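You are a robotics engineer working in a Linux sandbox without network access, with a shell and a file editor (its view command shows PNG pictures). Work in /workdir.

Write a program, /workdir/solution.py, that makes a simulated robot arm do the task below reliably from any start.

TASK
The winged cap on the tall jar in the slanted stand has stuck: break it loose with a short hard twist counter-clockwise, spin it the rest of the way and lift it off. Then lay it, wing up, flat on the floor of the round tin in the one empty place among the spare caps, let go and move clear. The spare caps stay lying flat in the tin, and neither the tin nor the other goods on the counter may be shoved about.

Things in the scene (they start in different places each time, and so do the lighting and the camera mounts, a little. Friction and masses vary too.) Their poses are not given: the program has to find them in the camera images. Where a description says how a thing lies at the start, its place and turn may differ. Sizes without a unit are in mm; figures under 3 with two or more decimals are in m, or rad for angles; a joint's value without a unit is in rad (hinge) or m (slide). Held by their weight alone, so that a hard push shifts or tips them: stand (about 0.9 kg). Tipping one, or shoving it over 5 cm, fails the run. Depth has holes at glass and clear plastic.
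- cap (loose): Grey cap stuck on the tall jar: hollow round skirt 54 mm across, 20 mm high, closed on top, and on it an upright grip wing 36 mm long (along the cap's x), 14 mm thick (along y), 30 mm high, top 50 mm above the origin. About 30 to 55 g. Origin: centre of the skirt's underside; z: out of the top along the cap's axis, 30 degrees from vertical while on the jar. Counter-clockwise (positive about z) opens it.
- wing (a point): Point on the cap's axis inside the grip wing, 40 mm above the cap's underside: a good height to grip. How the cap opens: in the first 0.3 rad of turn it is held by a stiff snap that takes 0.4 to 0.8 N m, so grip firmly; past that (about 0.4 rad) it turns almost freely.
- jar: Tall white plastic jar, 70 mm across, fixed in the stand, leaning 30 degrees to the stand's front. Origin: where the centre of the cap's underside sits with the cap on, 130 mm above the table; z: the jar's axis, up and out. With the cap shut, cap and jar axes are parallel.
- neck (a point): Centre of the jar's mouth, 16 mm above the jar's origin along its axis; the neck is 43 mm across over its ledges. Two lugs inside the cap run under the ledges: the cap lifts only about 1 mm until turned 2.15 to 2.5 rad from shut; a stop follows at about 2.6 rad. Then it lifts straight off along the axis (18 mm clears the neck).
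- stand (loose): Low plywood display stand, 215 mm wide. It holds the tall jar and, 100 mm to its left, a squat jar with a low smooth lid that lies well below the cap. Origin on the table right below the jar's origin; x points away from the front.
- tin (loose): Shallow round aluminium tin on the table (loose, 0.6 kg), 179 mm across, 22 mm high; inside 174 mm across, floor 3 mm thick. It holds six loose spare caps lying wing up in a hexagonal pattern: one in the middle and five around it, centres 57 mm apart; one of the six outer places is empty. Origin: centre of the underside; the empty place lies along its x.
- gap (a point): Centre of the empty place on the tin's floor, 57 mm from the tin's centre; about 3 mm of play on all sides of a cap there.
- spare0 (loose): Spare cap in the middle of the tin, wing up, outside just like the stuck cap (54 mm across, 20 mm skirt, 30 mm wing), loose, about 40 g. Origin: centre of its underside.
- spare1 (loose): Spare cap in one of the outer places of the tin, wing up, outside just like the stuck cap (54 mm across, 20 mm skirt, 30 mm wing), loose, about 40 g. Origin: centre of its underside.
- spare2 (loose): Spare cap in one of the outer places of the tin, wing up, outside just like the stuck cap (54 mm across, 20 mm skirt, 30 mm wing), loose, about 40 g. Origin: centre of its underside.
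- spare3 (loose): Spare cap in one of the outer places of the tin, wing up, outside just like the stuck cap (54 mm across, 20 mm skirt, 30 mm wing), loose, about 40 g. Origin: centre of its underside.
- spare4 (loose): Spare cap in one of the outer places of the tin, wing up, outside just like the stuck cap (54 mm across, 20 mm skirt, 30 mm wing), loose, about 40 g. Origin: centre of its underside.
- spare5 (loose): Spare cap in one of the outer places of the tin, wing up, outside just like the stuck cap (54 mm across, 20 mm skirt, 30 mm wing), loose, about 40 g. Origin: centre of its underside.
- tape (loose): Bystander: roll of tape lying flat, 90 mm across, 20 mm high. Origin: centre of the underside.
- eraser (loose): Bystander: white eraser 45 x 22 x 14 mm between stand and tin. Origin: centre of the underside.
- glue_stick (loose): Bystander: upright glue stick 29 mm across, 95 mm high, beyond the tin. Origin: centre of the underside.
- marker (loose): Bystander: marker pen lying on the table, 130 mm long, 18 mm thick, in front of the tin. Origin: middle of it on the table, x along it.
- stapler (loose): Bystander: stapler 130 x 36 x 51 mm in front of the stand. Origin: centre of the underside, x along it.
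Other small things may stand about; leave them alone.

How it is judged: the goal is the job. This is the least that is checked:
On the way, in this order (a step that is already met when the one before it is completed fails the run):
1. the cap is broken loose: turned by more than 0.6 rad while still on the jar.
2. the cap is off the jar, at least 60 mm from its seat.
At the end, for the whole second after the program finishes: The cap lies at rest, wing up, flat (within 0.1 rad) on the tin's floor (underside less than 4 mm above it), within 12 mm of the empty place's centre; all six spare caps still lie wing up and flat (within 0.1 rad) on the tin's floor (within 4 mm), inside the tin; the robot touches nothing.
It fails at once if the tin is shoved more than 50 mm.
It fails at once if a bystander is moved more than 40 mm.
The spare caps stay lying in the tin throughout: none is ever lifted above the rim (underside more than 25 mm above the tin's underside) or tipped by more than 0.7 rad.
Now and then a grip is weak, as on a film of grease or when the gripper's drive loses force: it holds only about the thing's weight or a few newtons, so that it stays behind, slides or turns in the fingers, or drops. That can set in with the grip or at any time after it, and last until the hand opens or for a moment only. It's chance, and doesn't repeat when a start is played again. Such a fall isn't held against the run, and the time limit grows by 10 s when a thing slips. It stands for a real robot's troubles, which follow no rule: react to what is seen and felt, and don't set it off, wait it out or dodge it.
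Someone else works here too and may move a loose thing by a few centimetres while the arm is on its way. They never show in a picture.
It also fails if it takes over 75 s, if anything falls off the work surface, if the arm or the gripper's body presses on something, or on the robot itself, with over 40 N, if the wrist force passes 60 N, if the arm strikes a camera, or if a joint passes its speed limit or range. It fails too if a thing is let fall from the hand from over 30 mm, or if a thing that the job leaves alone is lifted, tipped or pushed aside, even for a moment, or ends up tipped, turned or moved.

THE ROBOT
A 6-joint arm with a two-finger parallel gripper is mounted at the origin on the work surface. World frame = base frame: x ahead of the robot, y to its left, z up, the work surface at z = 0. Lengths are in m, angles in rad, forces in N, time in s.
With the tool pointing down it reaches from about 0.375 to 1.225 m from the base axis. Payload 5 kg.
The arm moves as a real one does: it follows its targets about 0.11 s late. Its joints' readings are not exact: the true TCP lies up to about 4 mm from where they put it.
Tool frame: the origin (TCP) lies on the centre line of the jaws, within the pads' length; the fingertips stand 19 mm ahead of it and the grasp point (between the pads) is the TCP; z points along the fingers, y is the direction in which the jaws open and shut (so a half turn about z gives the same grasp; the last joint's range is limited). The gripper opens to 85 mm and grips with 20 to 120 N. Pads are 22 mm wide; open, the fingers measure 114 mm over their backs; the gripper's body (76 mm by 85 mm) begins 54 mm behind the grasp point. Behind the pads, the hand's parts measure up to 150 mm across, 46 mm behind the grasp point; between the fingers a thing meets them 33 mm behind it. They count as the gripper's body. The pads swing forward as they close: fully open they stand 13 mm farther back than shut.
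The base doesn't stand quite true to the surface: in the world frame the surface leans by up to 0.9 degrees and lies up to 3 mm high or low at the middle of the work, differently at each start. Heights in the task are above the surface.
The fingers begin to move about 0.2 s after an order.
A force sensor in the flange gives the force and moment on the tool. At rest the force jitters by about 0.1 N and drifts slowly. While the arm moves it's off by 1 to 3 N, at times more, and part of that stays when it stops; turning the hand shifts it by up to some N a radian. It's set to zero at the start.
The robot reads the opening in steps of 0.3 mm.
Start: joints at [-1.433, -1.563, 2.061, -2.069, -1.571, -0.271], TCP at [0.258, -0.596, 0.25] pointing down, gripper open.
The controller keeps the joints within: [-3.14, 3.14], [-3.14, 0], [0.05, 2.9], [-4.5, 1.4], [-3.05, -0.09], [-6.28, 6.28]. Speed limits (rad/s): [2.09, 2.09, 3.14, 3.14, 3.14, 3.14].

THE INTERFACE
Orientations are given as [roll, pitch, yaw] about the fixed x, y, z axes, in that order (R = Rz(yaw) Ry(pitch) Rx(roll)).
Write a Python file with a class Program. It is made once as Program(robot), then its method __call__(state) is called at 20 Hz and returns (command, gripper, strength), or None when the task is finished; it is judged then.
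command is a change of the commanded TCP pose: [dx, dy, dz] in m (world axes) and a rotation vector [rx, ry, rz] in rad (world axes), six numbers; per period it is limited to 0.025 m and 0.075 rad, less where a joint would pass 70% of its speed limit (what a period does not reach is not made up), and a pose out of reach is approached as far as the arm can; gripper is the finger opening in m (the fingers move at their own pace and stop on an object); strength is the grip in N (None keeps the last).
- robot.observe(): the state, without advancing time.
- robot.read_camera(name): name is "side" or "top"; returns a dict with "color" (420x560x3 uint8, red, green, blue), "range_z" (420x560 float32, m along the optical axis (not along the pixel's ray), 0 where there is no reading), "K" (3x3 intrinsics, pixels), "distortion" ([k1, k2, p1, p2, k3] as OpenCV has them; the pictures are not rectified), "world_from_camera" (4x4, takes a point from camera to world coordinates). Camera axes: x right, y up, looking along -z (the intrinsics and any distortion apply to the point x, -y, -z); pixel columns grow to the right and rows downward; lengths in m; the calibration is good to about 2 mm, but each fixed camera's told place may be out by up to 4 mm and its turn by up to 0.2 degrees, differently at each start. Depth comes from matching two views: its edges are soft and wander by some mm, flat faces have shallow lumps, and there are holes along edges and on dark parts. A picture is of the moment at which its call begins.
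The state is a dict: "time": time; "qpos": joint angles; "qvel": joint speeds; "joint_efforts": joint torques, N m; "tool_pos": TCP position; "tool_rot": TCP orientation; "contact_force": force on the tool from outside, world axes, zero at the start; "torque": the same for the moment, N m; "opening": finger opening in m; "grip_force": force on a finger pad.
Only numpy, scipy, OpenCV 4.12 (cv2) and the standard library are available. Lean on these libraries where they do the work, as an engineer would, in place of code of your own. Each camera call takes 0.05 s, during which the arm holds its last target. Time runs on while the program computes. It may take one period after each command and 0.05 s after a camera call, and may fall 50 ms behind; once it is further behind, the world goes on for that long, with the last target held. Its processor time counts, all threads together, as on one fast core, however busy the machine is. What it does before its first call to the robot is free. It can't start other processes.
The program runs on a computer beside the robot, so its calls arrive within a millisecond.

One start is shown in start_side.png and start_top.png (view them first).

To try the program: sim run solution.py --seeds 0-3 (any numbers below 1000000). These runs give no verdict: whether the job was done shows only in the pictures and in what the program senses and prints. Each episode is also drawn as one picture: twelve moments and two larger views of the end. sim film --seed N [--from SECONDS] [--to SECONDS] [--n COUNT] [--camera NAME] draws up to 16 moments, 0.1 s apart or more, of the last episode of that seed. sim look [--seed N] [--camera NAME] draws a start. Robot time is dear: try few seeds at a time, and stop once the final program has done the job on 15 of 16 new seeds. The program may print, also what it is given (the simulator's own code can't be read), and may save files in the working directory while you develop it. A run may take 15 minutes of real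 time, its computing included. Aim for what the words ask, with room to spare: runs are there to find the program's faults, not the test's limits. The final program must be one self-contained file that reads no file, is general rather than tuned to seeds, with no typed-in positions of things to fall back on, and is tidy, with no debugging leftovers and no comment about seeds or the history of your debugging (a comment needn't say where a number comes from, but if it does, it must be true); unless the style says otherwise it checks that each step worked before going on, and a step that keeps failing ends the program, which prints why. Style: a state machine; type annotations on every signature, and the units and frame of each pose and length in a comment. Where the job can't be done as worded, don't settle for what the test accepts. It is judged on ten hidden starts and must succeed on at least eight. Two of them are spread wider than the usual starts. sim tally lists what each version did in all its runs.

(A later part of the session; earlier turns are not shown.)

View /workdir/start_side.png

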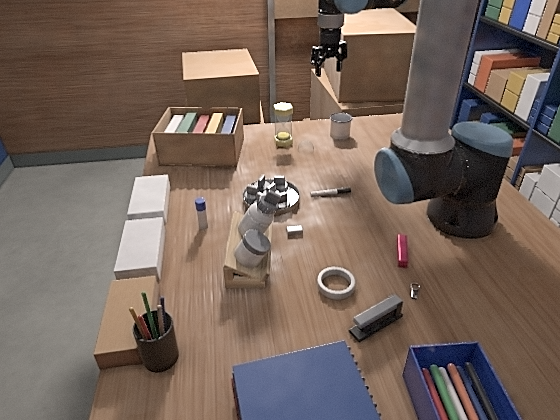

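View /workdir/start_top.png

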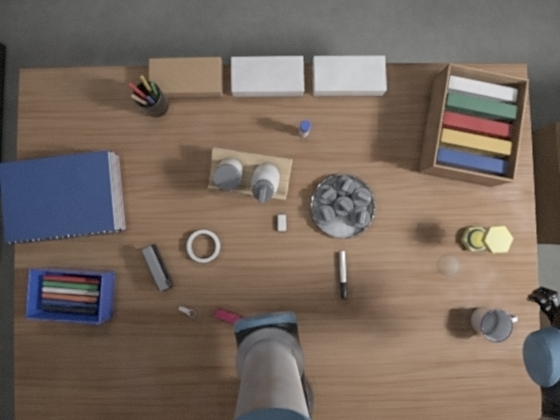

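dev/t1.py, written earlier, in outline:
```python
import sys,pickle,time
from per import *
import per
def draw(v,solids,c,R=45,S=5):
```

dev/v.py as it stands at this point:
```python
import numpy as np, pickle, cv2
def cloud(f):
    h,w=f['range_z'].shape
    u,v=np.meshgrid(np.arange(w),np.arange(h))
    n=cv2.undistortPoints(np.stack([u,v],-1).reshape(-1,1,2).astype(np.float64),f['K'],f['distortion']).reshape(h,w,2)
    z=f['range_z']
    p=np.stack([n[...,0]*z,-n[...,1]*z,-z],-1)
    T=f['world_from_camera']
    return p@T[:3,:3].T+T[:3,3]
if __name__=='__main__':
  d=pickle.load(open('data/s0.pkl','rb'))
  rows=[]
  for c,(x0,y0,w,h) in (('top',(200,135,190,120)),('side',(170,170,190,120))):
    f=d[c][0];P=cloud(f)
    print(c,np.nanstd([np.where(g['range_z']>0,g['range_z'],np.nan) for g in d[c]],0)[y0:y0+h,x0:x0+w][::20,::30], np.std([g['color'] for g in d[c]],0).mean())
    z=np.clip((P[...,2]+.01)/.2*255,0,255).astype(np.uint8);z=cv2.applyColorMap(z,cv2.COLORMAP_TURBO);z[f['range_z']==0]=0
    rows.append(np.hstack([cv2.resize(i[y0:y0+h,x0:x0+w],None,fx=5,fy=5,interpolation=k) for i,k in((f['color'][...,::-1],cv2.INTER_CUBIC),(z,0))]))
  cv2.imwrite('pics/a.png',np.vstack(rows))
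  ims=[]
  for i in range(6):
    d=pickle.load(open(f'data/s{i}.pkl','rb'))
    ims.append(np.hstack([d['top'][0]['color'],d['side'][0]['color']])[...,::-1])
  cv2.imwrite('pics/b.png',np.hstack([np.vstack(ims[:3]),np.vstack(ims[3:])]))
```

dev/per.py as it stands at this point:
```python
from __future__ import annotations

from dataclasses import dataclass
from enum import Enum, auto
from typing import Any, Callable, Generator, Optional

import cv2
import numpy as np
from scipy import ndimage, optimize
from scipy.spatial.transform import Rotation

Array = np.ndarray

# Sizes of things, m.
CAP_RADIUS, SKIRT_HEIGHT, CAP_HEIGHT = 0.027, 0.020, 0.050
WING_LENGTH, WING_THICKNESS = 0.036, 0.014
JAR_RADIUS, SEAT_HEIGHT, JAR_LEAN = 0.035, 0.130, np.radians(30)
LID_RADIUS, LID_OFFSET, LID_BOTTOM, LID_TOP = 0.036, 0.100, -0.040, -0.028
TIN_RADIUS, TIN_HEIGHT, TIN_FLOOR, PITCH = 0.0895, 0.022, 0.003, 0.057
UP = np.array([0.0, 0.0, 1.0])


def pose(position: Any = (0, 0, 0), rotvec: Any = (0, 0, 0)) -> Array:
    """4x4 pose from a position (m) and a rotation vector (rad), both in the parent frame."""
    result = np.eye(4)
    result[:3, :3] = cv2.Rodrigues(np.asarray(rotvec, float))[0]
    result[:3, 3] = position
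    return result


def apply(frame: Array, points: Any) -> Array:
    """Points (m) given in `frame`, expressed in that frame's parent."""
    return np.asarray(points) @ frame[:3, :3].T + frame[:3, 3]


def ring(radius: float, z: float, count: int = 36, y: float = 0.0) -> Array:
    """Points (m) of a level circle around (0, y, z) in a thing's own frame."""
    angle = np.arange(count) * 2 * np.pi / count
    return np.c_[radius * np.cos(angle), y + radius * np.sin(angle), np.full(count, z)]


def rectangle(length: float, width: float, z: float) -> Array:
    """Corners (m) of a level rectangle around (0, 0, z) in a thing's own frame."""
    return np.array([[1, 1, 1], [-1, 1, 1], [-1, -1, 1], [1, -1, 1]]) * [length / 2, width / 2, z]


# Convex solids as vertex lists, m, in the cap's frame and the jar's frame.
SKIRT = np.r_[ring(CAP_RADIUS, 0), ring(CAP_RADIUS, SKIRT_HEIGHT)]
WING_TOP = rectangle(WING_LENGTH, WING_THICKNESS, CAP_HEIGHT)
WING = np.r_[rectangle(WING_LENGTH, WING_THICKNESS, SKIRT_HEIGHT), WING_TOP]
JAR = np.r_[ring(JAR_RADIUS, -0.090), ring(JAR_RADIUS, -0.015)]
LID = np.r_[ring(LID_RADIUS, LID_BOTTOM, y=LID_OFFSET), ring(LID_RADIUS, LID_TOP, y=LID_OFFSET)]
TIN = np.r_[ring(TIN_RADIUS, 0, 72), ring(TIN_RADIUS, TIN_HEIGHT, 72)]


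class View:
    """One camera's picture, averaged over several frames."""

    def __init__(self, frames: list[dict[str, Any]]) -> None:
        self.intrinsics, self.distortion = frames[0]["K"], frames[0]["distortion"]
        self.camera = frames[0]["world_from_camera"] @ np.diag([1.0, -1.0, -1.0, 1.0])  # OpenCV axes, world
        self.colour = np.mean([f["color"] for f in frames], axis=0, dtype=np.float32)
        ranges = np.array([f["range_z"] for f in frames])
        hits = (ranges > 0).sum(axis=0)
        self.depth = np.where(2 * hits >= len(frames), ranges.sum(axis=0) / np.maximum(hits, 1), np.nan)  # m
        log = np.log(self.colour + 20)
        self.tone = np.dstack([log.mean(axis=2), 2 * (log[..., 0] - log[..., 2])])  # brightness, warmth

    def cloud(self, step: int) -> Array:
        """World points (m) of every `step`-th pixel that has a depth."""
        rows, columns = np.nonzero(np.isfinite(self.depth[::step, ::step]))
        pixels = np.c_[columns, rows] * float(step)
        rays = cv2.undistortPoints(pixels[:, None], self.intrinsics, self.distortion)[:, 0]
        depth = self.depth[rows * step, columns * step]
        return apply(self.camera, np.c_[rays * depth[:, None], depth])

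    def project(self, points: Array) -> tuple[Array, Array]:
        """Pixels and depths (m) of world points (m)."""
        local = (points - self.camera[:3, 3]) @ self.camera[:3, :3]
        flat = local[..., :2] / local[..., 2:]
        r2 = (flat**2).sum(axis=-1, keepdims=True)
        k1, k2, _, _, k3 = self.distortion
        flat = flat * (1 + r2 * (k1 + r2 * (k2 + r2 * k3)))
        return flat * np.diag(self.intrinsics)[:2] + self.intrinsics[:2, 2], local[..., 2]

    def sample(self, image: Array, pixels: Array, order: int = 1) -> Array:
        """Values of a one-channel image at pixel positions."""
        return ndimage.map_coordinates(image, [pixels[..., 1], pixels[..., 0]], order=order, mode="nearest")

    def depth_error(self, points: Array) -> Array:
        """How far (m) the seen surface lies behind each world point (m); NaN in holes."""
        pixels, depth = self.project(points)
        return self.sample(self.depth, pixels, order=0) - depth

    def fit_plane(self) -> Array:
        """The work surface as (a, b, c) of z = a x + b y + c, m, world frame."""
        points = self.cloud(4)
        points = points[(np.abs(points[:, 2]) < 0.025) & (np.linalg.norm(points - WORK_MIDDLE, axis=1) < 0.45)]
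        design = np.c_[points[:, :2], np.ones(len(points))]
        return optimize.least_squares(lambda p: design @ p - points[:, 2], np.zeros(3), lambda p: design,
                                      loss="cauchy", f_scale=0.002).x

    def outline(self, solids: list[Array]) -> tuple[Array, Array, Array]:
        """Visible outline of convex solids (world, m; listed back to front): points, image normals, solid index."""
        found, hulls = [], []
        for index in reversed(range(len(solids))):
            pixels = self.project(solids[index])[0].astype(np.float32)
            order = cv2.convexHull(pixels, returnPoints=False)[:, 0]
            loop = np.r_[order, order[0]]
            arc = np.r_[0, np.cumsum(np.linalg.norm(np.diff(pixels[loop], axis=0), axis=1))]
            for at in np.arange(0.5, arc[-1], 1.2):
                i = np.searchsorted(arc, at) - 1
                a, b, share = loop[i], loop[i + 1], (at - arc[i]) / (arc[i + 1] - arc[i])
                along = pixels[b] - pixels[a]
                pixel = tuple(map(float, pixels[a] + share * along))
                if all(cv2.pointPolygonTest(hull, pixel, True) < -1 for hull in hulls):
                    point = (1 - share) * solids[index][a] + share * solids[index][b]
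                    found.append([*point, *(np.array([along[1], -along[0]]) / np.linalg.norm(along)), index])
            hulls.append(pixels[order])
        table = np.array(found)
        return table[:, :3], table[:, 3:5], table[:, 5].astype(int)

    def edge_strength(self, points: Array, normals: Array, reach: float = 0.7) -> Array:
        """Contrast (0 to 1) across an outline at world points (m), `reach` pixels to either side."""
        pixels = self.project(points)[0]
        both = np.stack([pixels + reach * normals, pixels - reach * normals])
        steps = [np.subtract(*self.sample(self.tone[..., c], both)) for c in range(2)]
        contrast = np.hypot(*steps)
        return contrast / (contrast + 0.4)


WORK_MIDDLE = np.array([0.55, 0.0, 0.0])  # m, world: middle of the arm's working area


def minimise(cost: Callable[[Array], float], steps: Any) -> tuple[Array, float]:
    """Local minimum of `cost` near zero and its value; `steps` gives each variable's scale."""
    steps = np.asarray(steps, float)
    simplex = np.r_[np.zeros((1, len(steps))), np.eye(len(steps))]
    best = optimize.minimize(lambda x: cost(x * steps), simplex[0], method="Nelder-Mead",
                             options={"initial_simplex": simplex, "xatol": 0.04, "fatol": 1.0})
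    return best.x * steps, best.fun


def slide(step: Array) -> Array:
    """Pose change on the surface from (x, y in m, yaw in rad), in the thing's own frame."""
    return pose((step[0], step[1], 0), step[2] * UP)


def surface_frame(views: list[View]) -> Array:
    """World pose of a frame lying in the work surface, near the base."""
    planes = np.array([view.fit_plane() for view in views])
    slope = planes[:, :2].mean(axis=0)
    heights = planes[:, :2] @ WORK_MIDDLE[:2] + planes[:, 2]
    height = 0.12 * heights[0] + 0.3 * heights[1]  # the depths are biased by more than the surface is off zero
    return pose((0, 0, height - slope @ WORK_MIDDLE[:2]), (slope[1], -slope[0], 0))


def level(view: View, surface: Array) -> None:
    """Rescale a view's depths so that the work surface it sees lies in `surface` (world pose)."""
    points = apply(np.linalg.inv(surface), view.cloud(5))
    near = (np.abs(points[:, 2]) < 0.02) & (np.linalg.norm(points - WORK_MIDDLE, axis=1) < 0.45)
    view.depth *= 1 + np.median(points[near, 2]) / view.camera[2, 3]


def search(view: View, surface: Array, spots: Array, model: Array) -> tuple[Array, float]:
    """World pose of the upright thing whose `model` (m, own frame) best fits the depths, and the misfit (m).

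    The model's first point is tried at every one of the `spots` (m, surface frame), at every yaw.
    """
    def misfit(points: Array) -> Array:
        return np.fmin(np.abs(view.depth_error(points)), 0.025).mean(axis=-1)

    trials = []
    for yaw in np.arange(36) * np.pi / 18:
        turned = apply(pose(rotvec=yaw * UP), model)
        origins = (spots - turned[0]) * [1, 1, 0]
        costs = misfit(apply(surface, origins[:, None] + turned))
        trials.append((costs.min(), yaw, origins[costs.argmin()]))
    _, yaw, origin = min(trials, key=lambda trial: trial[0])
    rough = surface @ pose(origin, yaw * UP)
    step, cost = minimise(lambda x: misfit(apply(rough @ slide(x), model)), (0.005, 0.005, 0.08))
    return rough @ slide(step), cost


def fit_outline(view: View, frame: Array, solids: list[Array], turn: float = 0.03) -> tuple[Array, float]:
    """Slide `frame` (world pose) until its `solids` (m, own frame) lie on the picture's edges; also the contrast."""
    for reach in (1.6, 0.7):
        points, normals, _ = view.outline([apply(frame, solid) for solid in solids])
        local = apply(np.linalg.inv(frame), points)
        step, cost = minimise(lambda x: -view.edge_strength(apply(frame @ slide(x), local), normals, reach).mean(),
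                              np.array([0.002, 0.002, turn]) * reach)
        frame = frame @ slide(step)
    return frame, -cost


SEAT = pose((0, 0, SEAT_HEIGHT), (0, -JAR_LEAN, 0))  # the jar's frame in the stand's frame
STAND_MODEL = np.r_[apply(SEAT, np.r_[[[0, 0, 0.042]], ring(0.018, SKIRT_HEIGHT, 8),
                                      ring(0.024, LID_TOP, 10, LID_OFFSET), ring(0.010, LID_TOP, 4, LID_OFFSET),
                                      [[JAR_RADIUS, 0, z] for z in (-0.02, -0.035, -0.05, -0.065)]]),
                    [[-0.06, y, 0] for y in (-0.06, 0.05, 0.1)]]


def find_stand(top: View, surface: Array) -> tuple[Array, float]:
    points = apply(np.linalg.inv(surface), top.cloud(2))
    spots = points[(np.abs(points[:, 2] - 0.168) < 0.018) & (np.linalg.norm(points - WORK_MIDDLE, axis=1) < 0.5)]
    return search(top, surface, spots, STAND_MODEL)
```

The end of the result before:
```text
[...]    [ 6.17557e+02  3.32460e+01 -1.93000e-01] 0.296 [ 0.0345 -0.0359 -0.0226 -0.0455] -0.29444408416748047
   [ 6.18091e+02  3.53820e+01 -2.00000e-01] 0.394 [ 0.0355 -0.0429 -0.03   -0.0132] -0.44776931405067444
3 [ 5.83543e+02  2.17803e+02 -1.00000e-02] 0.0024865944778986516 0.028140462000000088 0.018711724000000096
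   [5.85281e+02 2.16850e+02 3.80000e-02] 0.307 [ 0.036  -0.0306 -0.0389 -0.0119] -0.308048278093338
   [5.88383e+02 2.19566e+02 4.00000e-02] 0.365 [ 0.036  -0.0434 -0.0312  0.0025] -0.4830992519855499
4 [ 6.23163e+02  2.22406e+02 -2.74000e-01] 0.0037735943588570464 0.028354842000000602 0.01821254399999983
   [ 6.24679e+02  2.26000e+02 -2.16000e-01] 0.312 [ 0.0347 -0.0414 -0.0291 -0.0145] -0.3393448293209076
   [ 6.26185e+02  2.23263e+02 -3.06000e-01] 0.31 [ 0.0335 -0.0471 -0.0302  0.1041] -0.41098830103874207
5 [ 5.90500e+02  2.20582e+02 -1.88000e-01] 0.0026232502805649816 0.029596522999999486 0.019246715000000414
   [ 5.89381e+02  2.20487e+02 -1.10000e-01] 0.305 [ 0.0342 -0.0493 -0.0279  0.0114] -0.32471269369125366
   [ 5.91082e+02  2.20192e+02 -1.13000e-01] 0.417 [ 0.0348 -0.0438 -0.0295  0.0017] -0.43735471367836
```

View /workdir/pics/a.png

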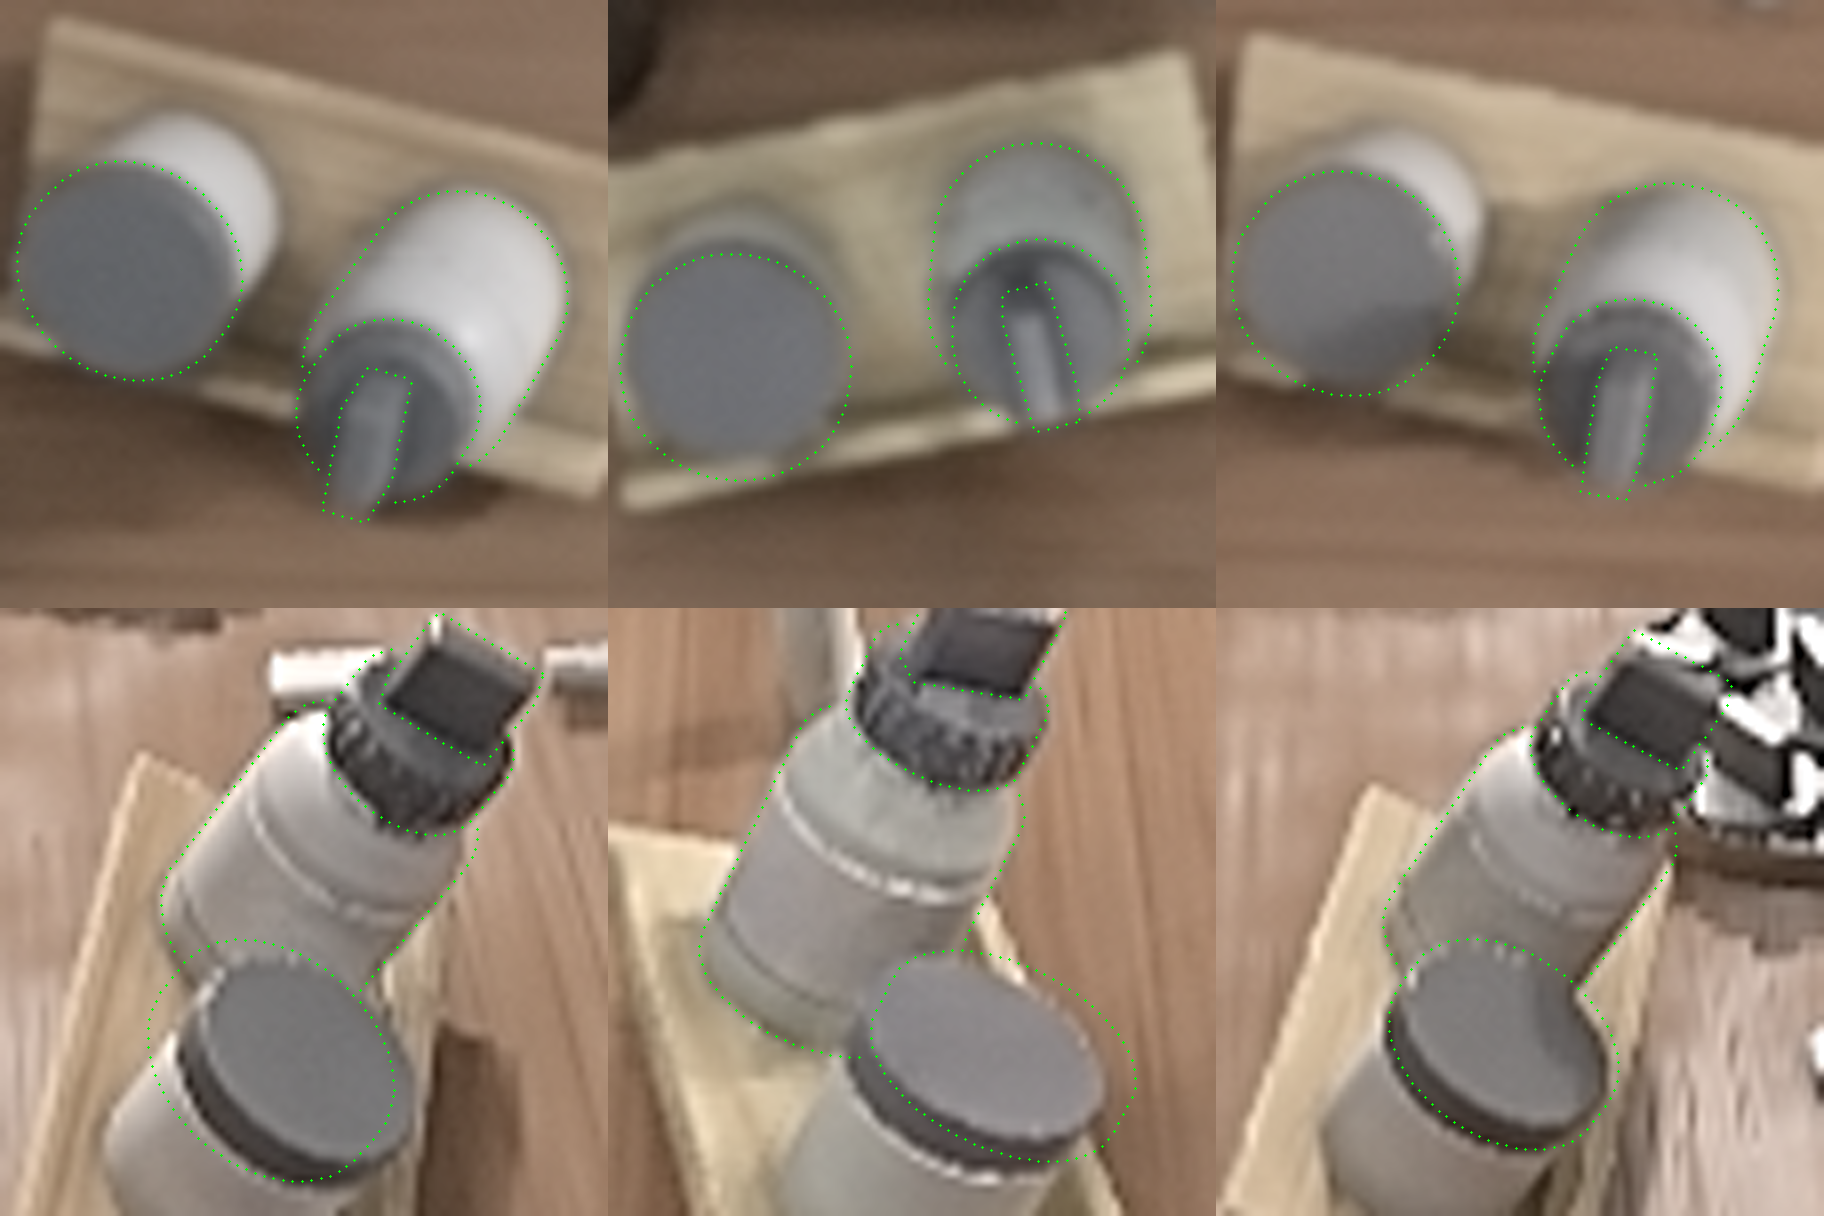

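```bash
cd /workdir; sed -i 's/= 0.036, 0.100, -0.040, -0.028/= 0.034, 0.100, -0.044, -0.030/' dev/per.py
cat > dev/t2.py <<'E'
import sys,pickle,time
sys.path.insert(0,'dev')
from per import *
from t1 import draw
f=lambda F:np.r_[F[:2,3]*1e3,np.arctan2(F[1,0],F[0,0])].round(3)
np.set_printoptions(suppress=True)
A=[]
for i in range(6):
    d=pickle.load(open(f'data/s{i}.pkl','rb'))
    V=[View(d['top']),View(d['side'])];S=surface_frame(V)
    for v in V: level(v,S)
    F,c=find_stand(V[0],S);print(i,f(F))
    for v in V:
        G,c=fit_outline(v,F,[apply(SEAT,s) for s in (JAR,SKIRT,WING,LID)]);print('  ',f(G),c);A.append((v,G))
# rear edge in stand frame
best=[]
for x in np.arange(.05,.12,.001):
  for z in np.arange(.05,.1,.001):
    L=np.c_[np.full(30,x),np.linspace(-.05,.14,30),np.full(30,z)]
    best.append((np.mean([v.edge_strength(apply(G,L),np.array([[0,1.]] if k%2==0 else [[1.,0]])).mean() for k,(v,G) in enumerate(A)]),x,z))
print(sorted(best)[-5:]);_,x,z=max(best)
print(apply(np.linalg.inv(SEAT),[x,0,z]))
for k,(v,G) in enumerate(A):
    L=np.c_[np.full(60,x),np.linspace(-.05,.14,60),np.full(60,z)]
    n=np.array([[0,1.]] if k%2==0 else [[1.,0]])
    s,c=minimise(lambda p:-v.edge_strength(apply(G@slide([p[0],0,p[1]]),L),n).mean(),[.002,.02]);print(k//2,f(G@slide([s[0],0,s[1]])),s,c)
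E
python3 dev/t2.py
cat >> dev/per.py <<'E'


PLACES = ring(PITCH, 0, 6)  # m, tin frame: the outer places, the empty one first
SPARES = np.r_[[[0, 0, 0]], PLACES[1:]]
TIN_MODEL = np.r_[SPARES + [0, 0, 0.047], (SPARES[:, None] + ring(0.019, 0.029, 4)).reshape(-1, 3),
                  PLACES[0] + ring(0.012, TIN_FLOOR + 0.002, 8), ring(0.105, 0, 12)]


def find_tin(top: View, surface: Array) -> tuple[Array, float]:
    points = apply(np.linalg.inv(surface), top.cloud(2))
    spots = points[(np.abs(points[:, 2] - 0.047) < 0.012) & (np.linalg.norm(points - WORK_MIDDLE, axis=1) < 0.5)]
    return search(top, surface, spots, TIN_MODEL)
E
cat > dev/t3.py <<'E'
import sys,pickle,time
sys.path.insert(0,'dev')
from per import *
from t1 import draw
f=lambda F:np.r_[F[:2,3]*1e3,np.arctan2(F[1,0],F[0,0])].round(3)
np.set_printoptions(suppress=True)
cols=[]
for i in range(6):
    d=pickle.load(open(f'data/s{i}.pkl','rb'))
    V=[View(d['top']),View(d['side'])];S=surface_frame(V)
    for v in V: level(v,S)
    t=time.process_time();F,c=find_tin(V[0],S);print(i,f(F),c,time.process_time()-t);col=[]
    for v in V:
        G,c=fit_outline(v,F,[TIN],0);print('  ',f(G),c)
        sol=[TIN]+[ring(CAP_RADIUS,.023)+p for p in SPARES]
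        H,c=fit_outline(v,G,sol);print('  ',f(H),c)
        col.append(draw(v,[apply(H,s) for s in sol],apply(G,[0,0,.02]),38,8))
    cols.append(np.vstack(col))
cv2.imwrite('pics/a.png',np.hstack(cols[:3]));cv2.imwrite('pics/b.png',np.hstack(cols[3:]))
E
python3 dev/t3.py
```

View /workdir/pics/a.png

View /workdir/pics/b.png

```text
0 [536.395 141.873  -0.255]
   [537.3   142.185  -0.25 ] 0.33716216683387756
   [538.218 142.026  -0.237] 0.42172300815582275
1 [698.748 154.608   0.232]
   [699.722 154.619   0.225] 0.26302504539489746
   [701.762 151.325   0.229] 0.39891549944877625
2 [619.166  33.111  -0.174]
   [617.599  33.243  -0.207] 0.29478636384010315
   [619.042  36.081  -0.197] 0.4415591359138489
3 [583.188 218.334   0.012]
   [585.365 216.871   0.036] 0.3052687644958496
   [588.688 220.977   0.051] 0.3998984396457672
4 [625.616 225.377  -0.219]
   [624.799 225.987  -0.221] 0.3197701871395111
   [626.792 224.439  -0.201] 0.3668316602706909
5 [590.376 220.148  -0.164]
   [589.524 220.418  -0.119] 0.3071437478065491
   [591.014 220.108  -0.115] 0.43631356954574585
[(np.float32(0.36989567), np.float64(0.09600000000000004), np.float64(0.06700000000000002)), (np.float32(0.3700113), np.float64(0.09600000000000004), np.float64(0.06800000000000002)), (np.float32(0.37003615), np.float64(0.09700000000000004), np.float64(0.06300000000000001)), (np.float32(0.37162617), np.float64(0.09700000000000004), np.float64(0.06500000000000002)), (np.float32(0.37197313), np.float64(0.09700000000000004), np.float64(0.06400000000000002))]
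[ 0.05100446  0.         -0.10565768]
0 [538.882 141.78   -0.246] [0.00163223 0.00399338] -0.3692936301231384
0 [537.962 142.088  -0.238] [-0.00026385 -0.00113708] -0.27949196100234985
1 [699.966 154.675   0.223] [ 0.00025094 -0.00210926] -0.45627066493034363
1 [701.164 151.186   0.223] [-0.00061396 -0.00613431] -0.41238564252853394
2 [618.463  33.061  -0.202] [0.00088365 0.00506317] -0.40627095103263855
2 [619.033  36.082  -0.207] [-0.00000931 -0.00971252] -0.4745078682899475
3 [583.875 216.817   0.041] [-0.0014907   0.00523947] -0.36304357647895813
3 [588.096 220.947   0.048] [-0.00059245 -0.00279427] -0.385285884141922
4 [625.951 225.728  -0.21 ] [0.00118087 0.01162912] -0.36621353030204773
4 [626.899 224.417  -0.209] [ 0.00010934 -0.00813919] -0.35117673873901367
5 [589.145 220.463  -0.107] [-0.00038165  0.01164655] -0.477691113948822
5 [587.687 220.493  -0.104] [-0.00334833  0.0111026 ] -0.4978329539299011
0 [ 595.327 -222.673   -0.412] 0.003820729413632713 0.348110797
   [ 596.798 -220.801   -0.412] 0.4247845709323883
   [ 595.696 -221.052   -0.434] 0.3098616898059845
   [ 596.594 -218.131   -0.412] 0.40682753920555115
   [ 596.463 -218.884   -0.428] 0.46054887771606445
1 [ 586.134 -179.166   -2.948] 0.003355032339830055 0.39043310099999995
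   [ 587.465 -180.158   -2.948] 0.38272911310195923
   [ 586.495 -179.269   -2.993] 0.27131137251853943
   [ 588.245 -185.431   -2.948] 0.4183257520198822
   [ 587.959 -184.817   -2.983] 0.3976646661758423
2 [ 525.781 -153.739   -2.129] 0.0034068822019069243 0.37725114999999976
   [ 526.265 -149.102   -2.129] 0.39545246958732605
   [ 525.774 -150.389   -2.13 ] 0.3085725009441376
   [ 526.256 -149.068   -2.129] 0.37158575654029846
   [ 527.011 -149.463   -2.129] 0.4311426877975464
3 [ 605.796 -226.633    3.116] 0.003369236790402694 0.3660397120000001
   [ 604.673 -223.377    3.116] 0.3967495560646057
   [ 602.808 -224.323    3.114] 0.3110925555229187
   [ 606.66  -219.608    3.116] 0.48282092809677124
   [ 605.283 -219.599    3.119] 0.5111323595046997
4 [ 558.551 -103.294    2.61 ] 0.0028669715610568722 0.36011362700000005
   [ 560.684 -101.046    2.61 ] 0.39093324542045593
   [ 559.483 -103.094    2.614] 0.28775396943092346
   [ 560.781 -106.62     2.61 ] 0.4555289149284363
   [ 561.327 -105.669    2.621] 0.49353089928627014
5 [ 549.614 -106.928   -2.38 ] 0.0036473404980849142 0.3283292120000003
   [ 550.377 -107.531   -2.38 ] 0.3707771897315979
   [ 550.291 -107.426   -2.374] 0.26493164896965027
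   [ 554.008 -108.171   -2.38 ] 0.40399056673049927
   [ 553.728 -108.041   -2.354] 0.38078242540359497
```

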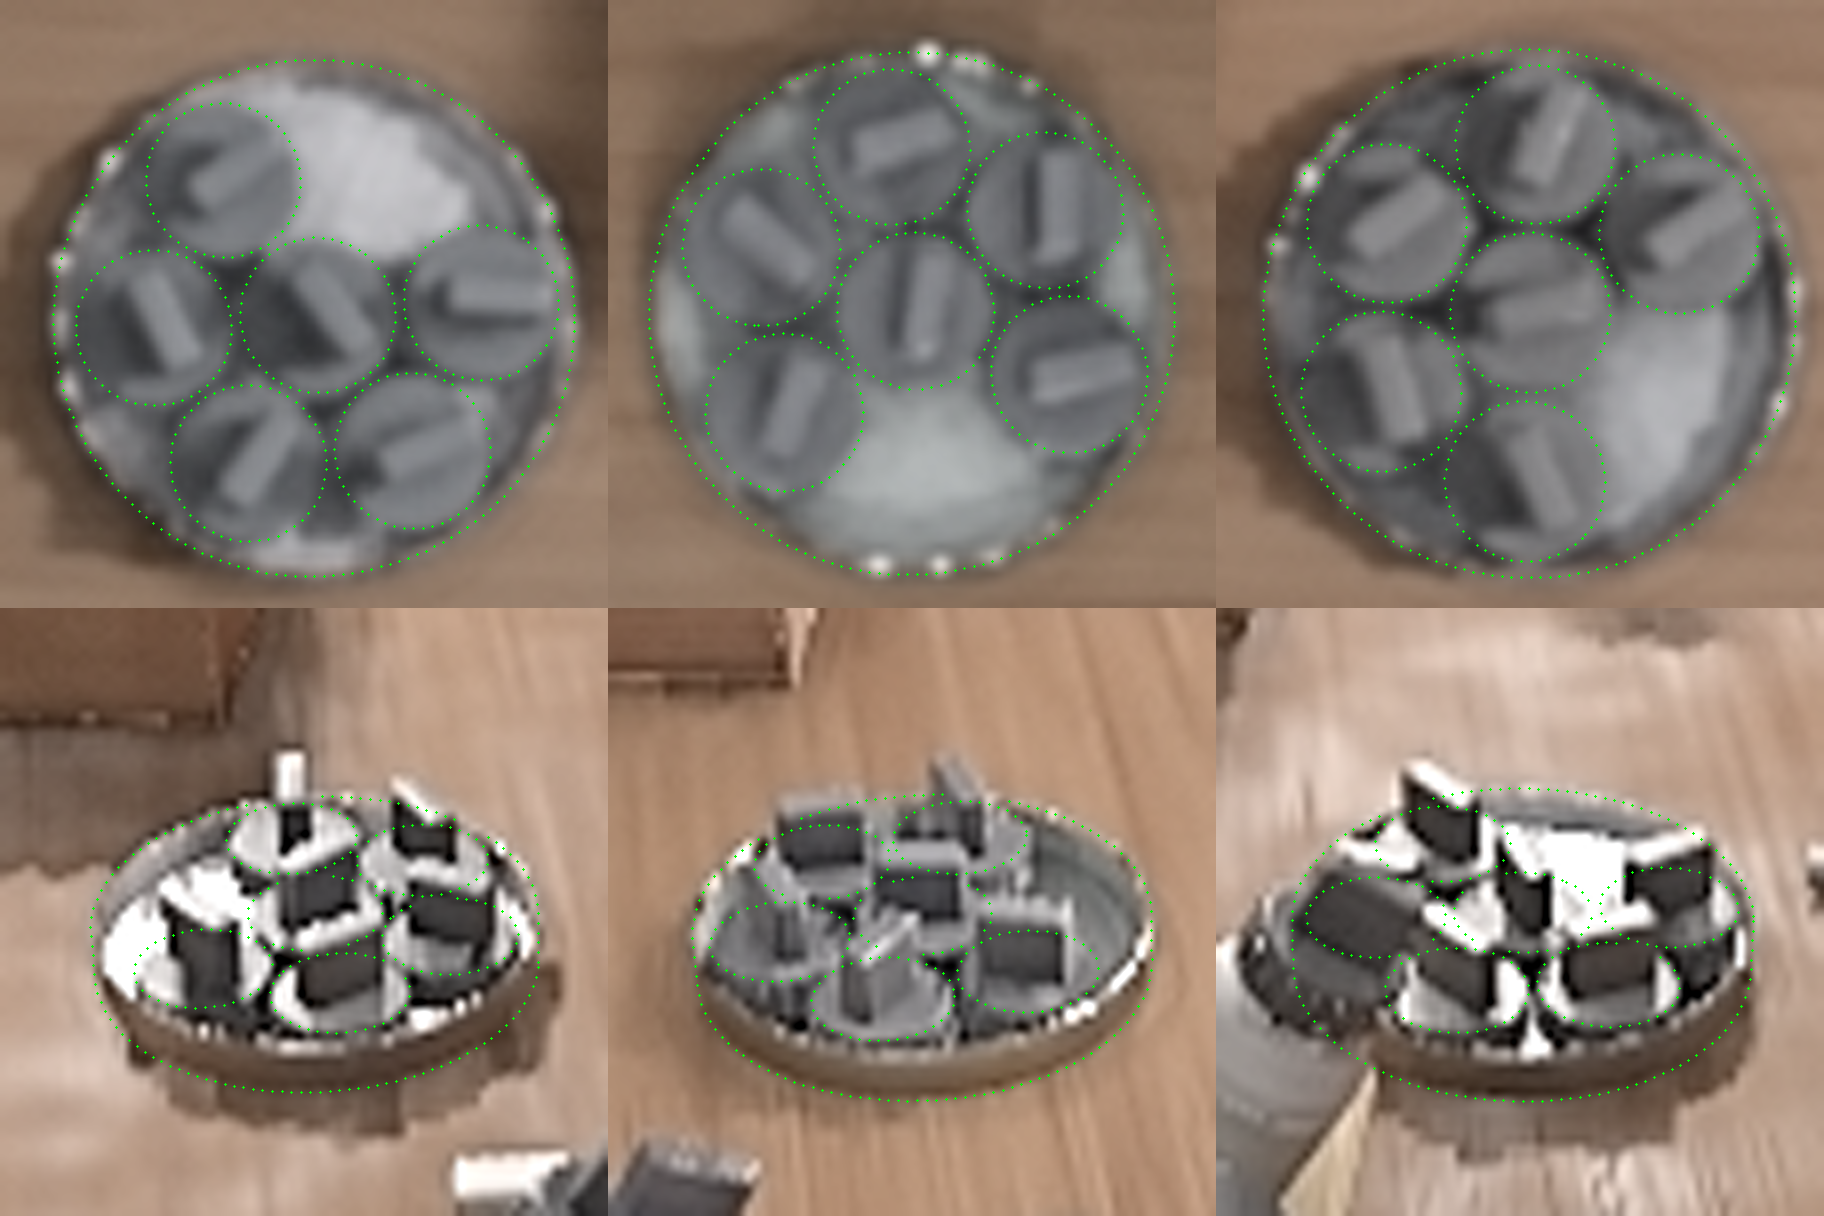

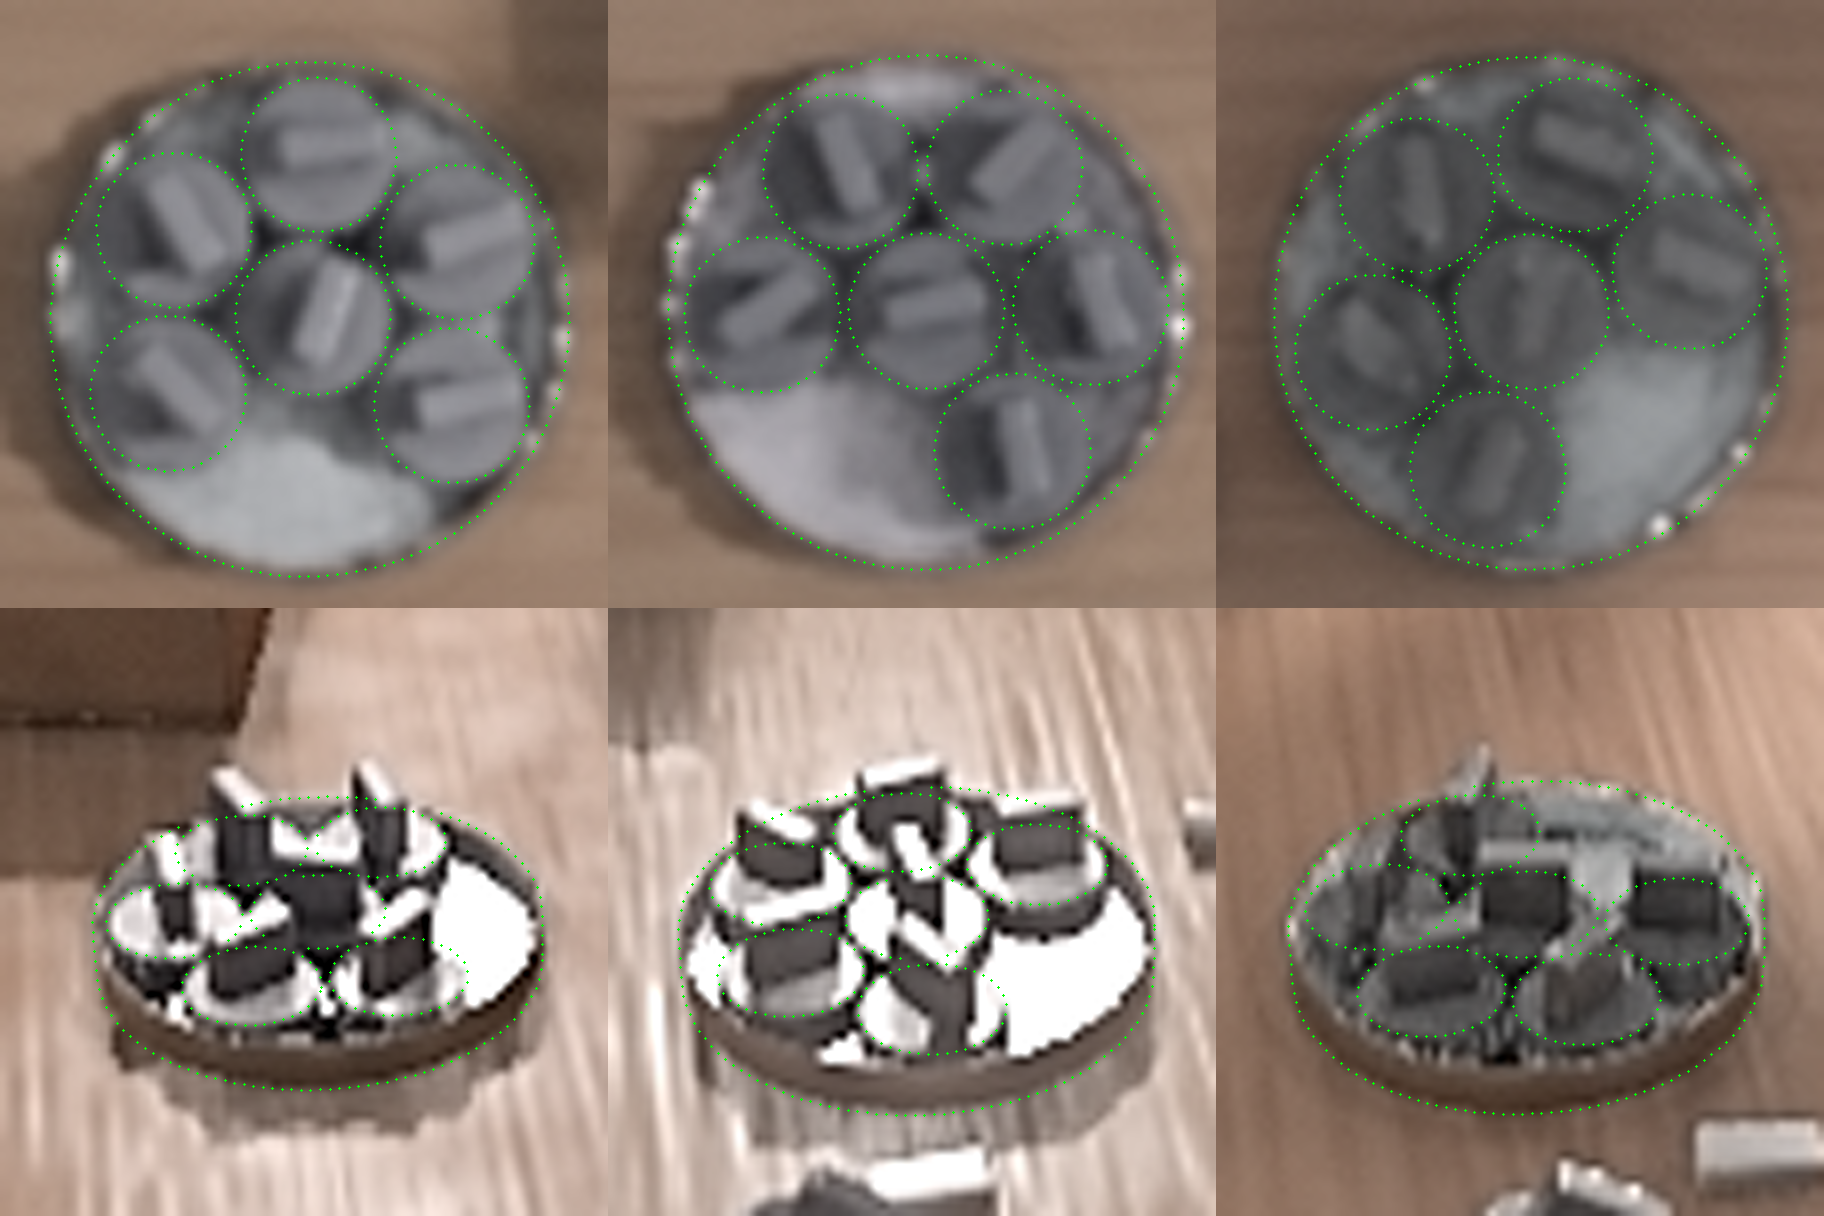

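```bash
cd /workdir; cat > dev/exp_tail.py <<'E'

import pickle
BOARD = np.c_[[-0.035, 0.051, 0.051, -0.035], [-0.05, -0.05, 0.14, 0.14], np.full(4, -0.1057)]
FLIP = pose(rotvec=(np.pi, 0, 0))
class Program:
    def __init__(s, robot):
        s.robot=robot; s.gen=s.main(); s.cmd=None; s.open=0.085; s.force=20; s.log=[]; s.tag=''; s.shots={}
    def __call__(s, st):
        s.st=st; s.tool=pose(st['tool_pos'],Rotation.from_euler('xyz',st['tool_rot']).as_rotvec())
        if s.cmd is None: s.cmd=s.tool.copy()
        s.log.append(dict(st,tag=s.tag,cmd=s.cmd.copy(),tool=s.tool))
        try: goal=next(s.gen)
        except StopIteration:
            pickle.dump((s.log,s.shots,s.jar),open(f'/workdir/data/log_{s.id}.pkl','wb')); return None
        d=np.r_[goal[:3,3]-s.cmd[:3,3],Rotation.from_matrix(goal[:3,:3]@s.cmd[:3,:3].T).as_rotvec()]
        s.cmd=goal
        return d,s.open,s.force
    def wait(s,t):
        for _ in range(round(t*20)): yield s.cmd
    def move(s,goal,v=.3,w=1.1):
        a=s.cmd; dp=goal[:3,3]-a[:3,3]; r=Rotation.from_matrix(a[:3,:3].T@goal[:3,:3]).as_rotvec()
        n=int(20*(max(np.linalg.norm(dp)/v,np.linalg.norm(r)/w)+.3))+1
        sp=np.minimum(np.minimum(np.arange(1,n+1),np.arange(n,0,-1)),6.); 
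        for u in np.cumsum(sp)/sp.sum():
            g=a@pose(rotvec=r*u); g[:3,3]+=dp*u; yield g
    def look(s,name):
        fr={c:[s.robot.read_camera(c) for _ in range(2)] for c in('top','side')}; s.shots[name]=fr
        return [View(fr['top']),View(fr['side'])]
    def touch(s,d,dist,v=.006,th=1.5):
        yield from s.wait(.3)
        f0=np.mean([l['contact_force'] for l in s.log[-3:]],0); a=s.cmd; w=a[:3,:3]@d
        for k in range(int(dist/v*20)):
            yield a@pose(np.array(d)*v*(k+1)/20)
            if -(s.st['contact_force']-f0)@w>th: break
        p=s.tool[:3,3].copy()
        print(s.tag,d,(apply(np.linalg.inv(s.jar),p)*1e3).round(2),s.st['opening'])
        yield from s.wait(.2)
        yield from s.move(a,.05)
        return p
    def main(s):
        V=s.look('start'); s.id=int(V[0].camera[0,3]*1e5); print(s.id)
        S=surface_frame(V)
        for v in V: level(v,S)
        F,c=find_stand(V[0],S)
        G,c=fit_outline(V[0],F,[apply(SEAT,x) for x in (JAR,SKIRT,WING,LID)])
        T,c=find_tin(V[0],S); T,c=fit_outline(V[0],T,[ring(TIN_RADIUS,TIN_HEIGHT,72)]+[ring(CAP_RADIUS,.023)+p for p in SPARES])
        s.jar=J=G@SEAT
        def at(z,turn,xy=(0,0)): return J@pose((*xy,z),turn*UP)@FLIP
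        s.tag='go'; s.open=.056
        g=s.cmd.copy(); g[:3,3]=[.45,-.25,.33]; yield from s.move(g)
        yield from s.move(at(.15,-np.pi/2)); yield from s.wait(.4); s.look('pre')
        s.tag='in'; yield from s.move(at(.047,-np.pi/2),.1)
        s.tag='px'
        a=yield from s.touch([0,1,0],.02); b=yield from s.touch([0,-1,0],.02)
        x=apply(np.linalg.inv(J),(a+b)/2)[0]
        s.tag='rot'; yield from s.move(at(.047,0,(x,0))); s.open=.03; yield from s.wait(.5)
        s.tag='py'
        a=yield from s.touch([0,1,0],.02); b=yield from s.touch([0,-1,0],.02)
        y=apply(np.linalg.inv(J),(a+b)/2)[1]
        yield from s.move(at(.047,0,(x,y)))
        s.tag='pz'; a=yield from s.touch([0,0,1],.02,th=2.5); z=apply(np.linalg.inv(J),a)[2]+.003
        print('xyz',x,y,z)
        yield from s.move(at(z,0,(x,y)))
        s.tag='grip'; s.open=0; s.force=100; yield from s.wait(1.2)
        s.tag='twist'; yield from s.move(at(z,.7,(x,y))); yield from s.wait(.4)
        s.tag='spin'; yield from s.move(at(z,2.53,(x,y))); yield from s.wait(.4)
        s.tag='lift'; yield from s.move(at(z+.03,2.53,(x,y)),.02); yield from s.move(at(z+.08,2.53,(x,y)),.1); yield from s.wait(.4); s.look('lifted')
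        off=J[:3,:3]@[x,y,z-.042]
        def gap(h): 
            p=S.copy(); p[:3,3]=apply(T,[PITCH,0,h+.045])+off; return p@pose(rotvec=1.6*UP)@FLIP
        s.tag='carry'; yield from s.move(gap(.17)); yield from s.move(gap(.04),.15); yield from s.wait(.4); s.look('hover')
        s.tag='down'; a=s.cmd; f0=s.st['contact_force']
        for k in range(70):
            yield a@pose((0,0,k*.00075))
            if (s.st['contact_force']-f0)[2]>4: break
        print('down',(s.tool[:3,3]-gap(0)[:3,3])*1e3)
        yield from s.wait(.4)
        s.tag='open'; s.open=.03; yield from s.wait(.8); yield from s.move(gap(.15),.15); yield from s.wait(.3);s.look('end')
E
cat dev/per.py dev/exp_tail.py > dev/exp.py; time sim run dev/exp.py --seeds 0-1; ls pics data
```

```text
seed 0: stopped at 32.06 s: the force at the wrist passed 60 N (32.06 s, 0.38 s of it while the program computed)
  peaks (forces smoothed over 0.04 s; joint_speed as a share of its limit): {'wrist_N': 62.54, 'joint_speed': 0.45}
  printed:
    45177
    px [0, 1, 0] [-1.118e+01  3.000e-02  4.707e+01] 0.056032
    px [0, -1, 0] [ 1.007e+01 -1.000e-02  4.698e+01] 0.056032
    py [0, 1, 0] [-0.5  -7.14 47.03] 0.02992
    py [0, -1, 0] [-0.53 10.42 47.01] 0.02992
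    pz [0, 0, 1] [-0.52  1.65 39.85] 0.02992
    xyz -0.0005537294316864116 0.0016437863938488784 0.04284634133391517
seed 1: ran (41.27 s, 0.52 s of it while the program computed)
  peaks (forces smoothed over 0.04 s; joint_speed as a share of its limit): {'wrist_N': 40.35, 'joint_speed': 0.33}
  printed:
    46884
    px [0, 1, 0] [-8.97  0.   47.  ] 0.056032
    px [0, -1, 0] [1.152e+01 2.000e-02 4.697e+01] 0.056032
    py [0, 1, 0] [ 1.28 -8.03 47.01] 0.02992
    py [0, -1, 0] [ 1.34  9.17 47.05] 0.02992
    pz [0, 0, 1] [ 1.31  0.59 37.15] 0.02992
    xyz 0.001273053385812295 0.0005732217803791242 0.0401542456703734
    down [ 0.03508697 -0.04324584  1.10843784]
seed 0 drawn, picture: /workdir/pics/film_8_0.png
seed 1 drawn, picture: /workdir/pics/film_8_1.png
2 run
data:
log_46884.pkl
s0.pkl
s1.pkl
s2.pkl
s3.pkl
s4.pkl
s5.pkl

pics:
a.png
b.png
film_8_0.png
film_8_1.png

real	1m8.346s
user	0m0.032s
sys	0m0.000s
```

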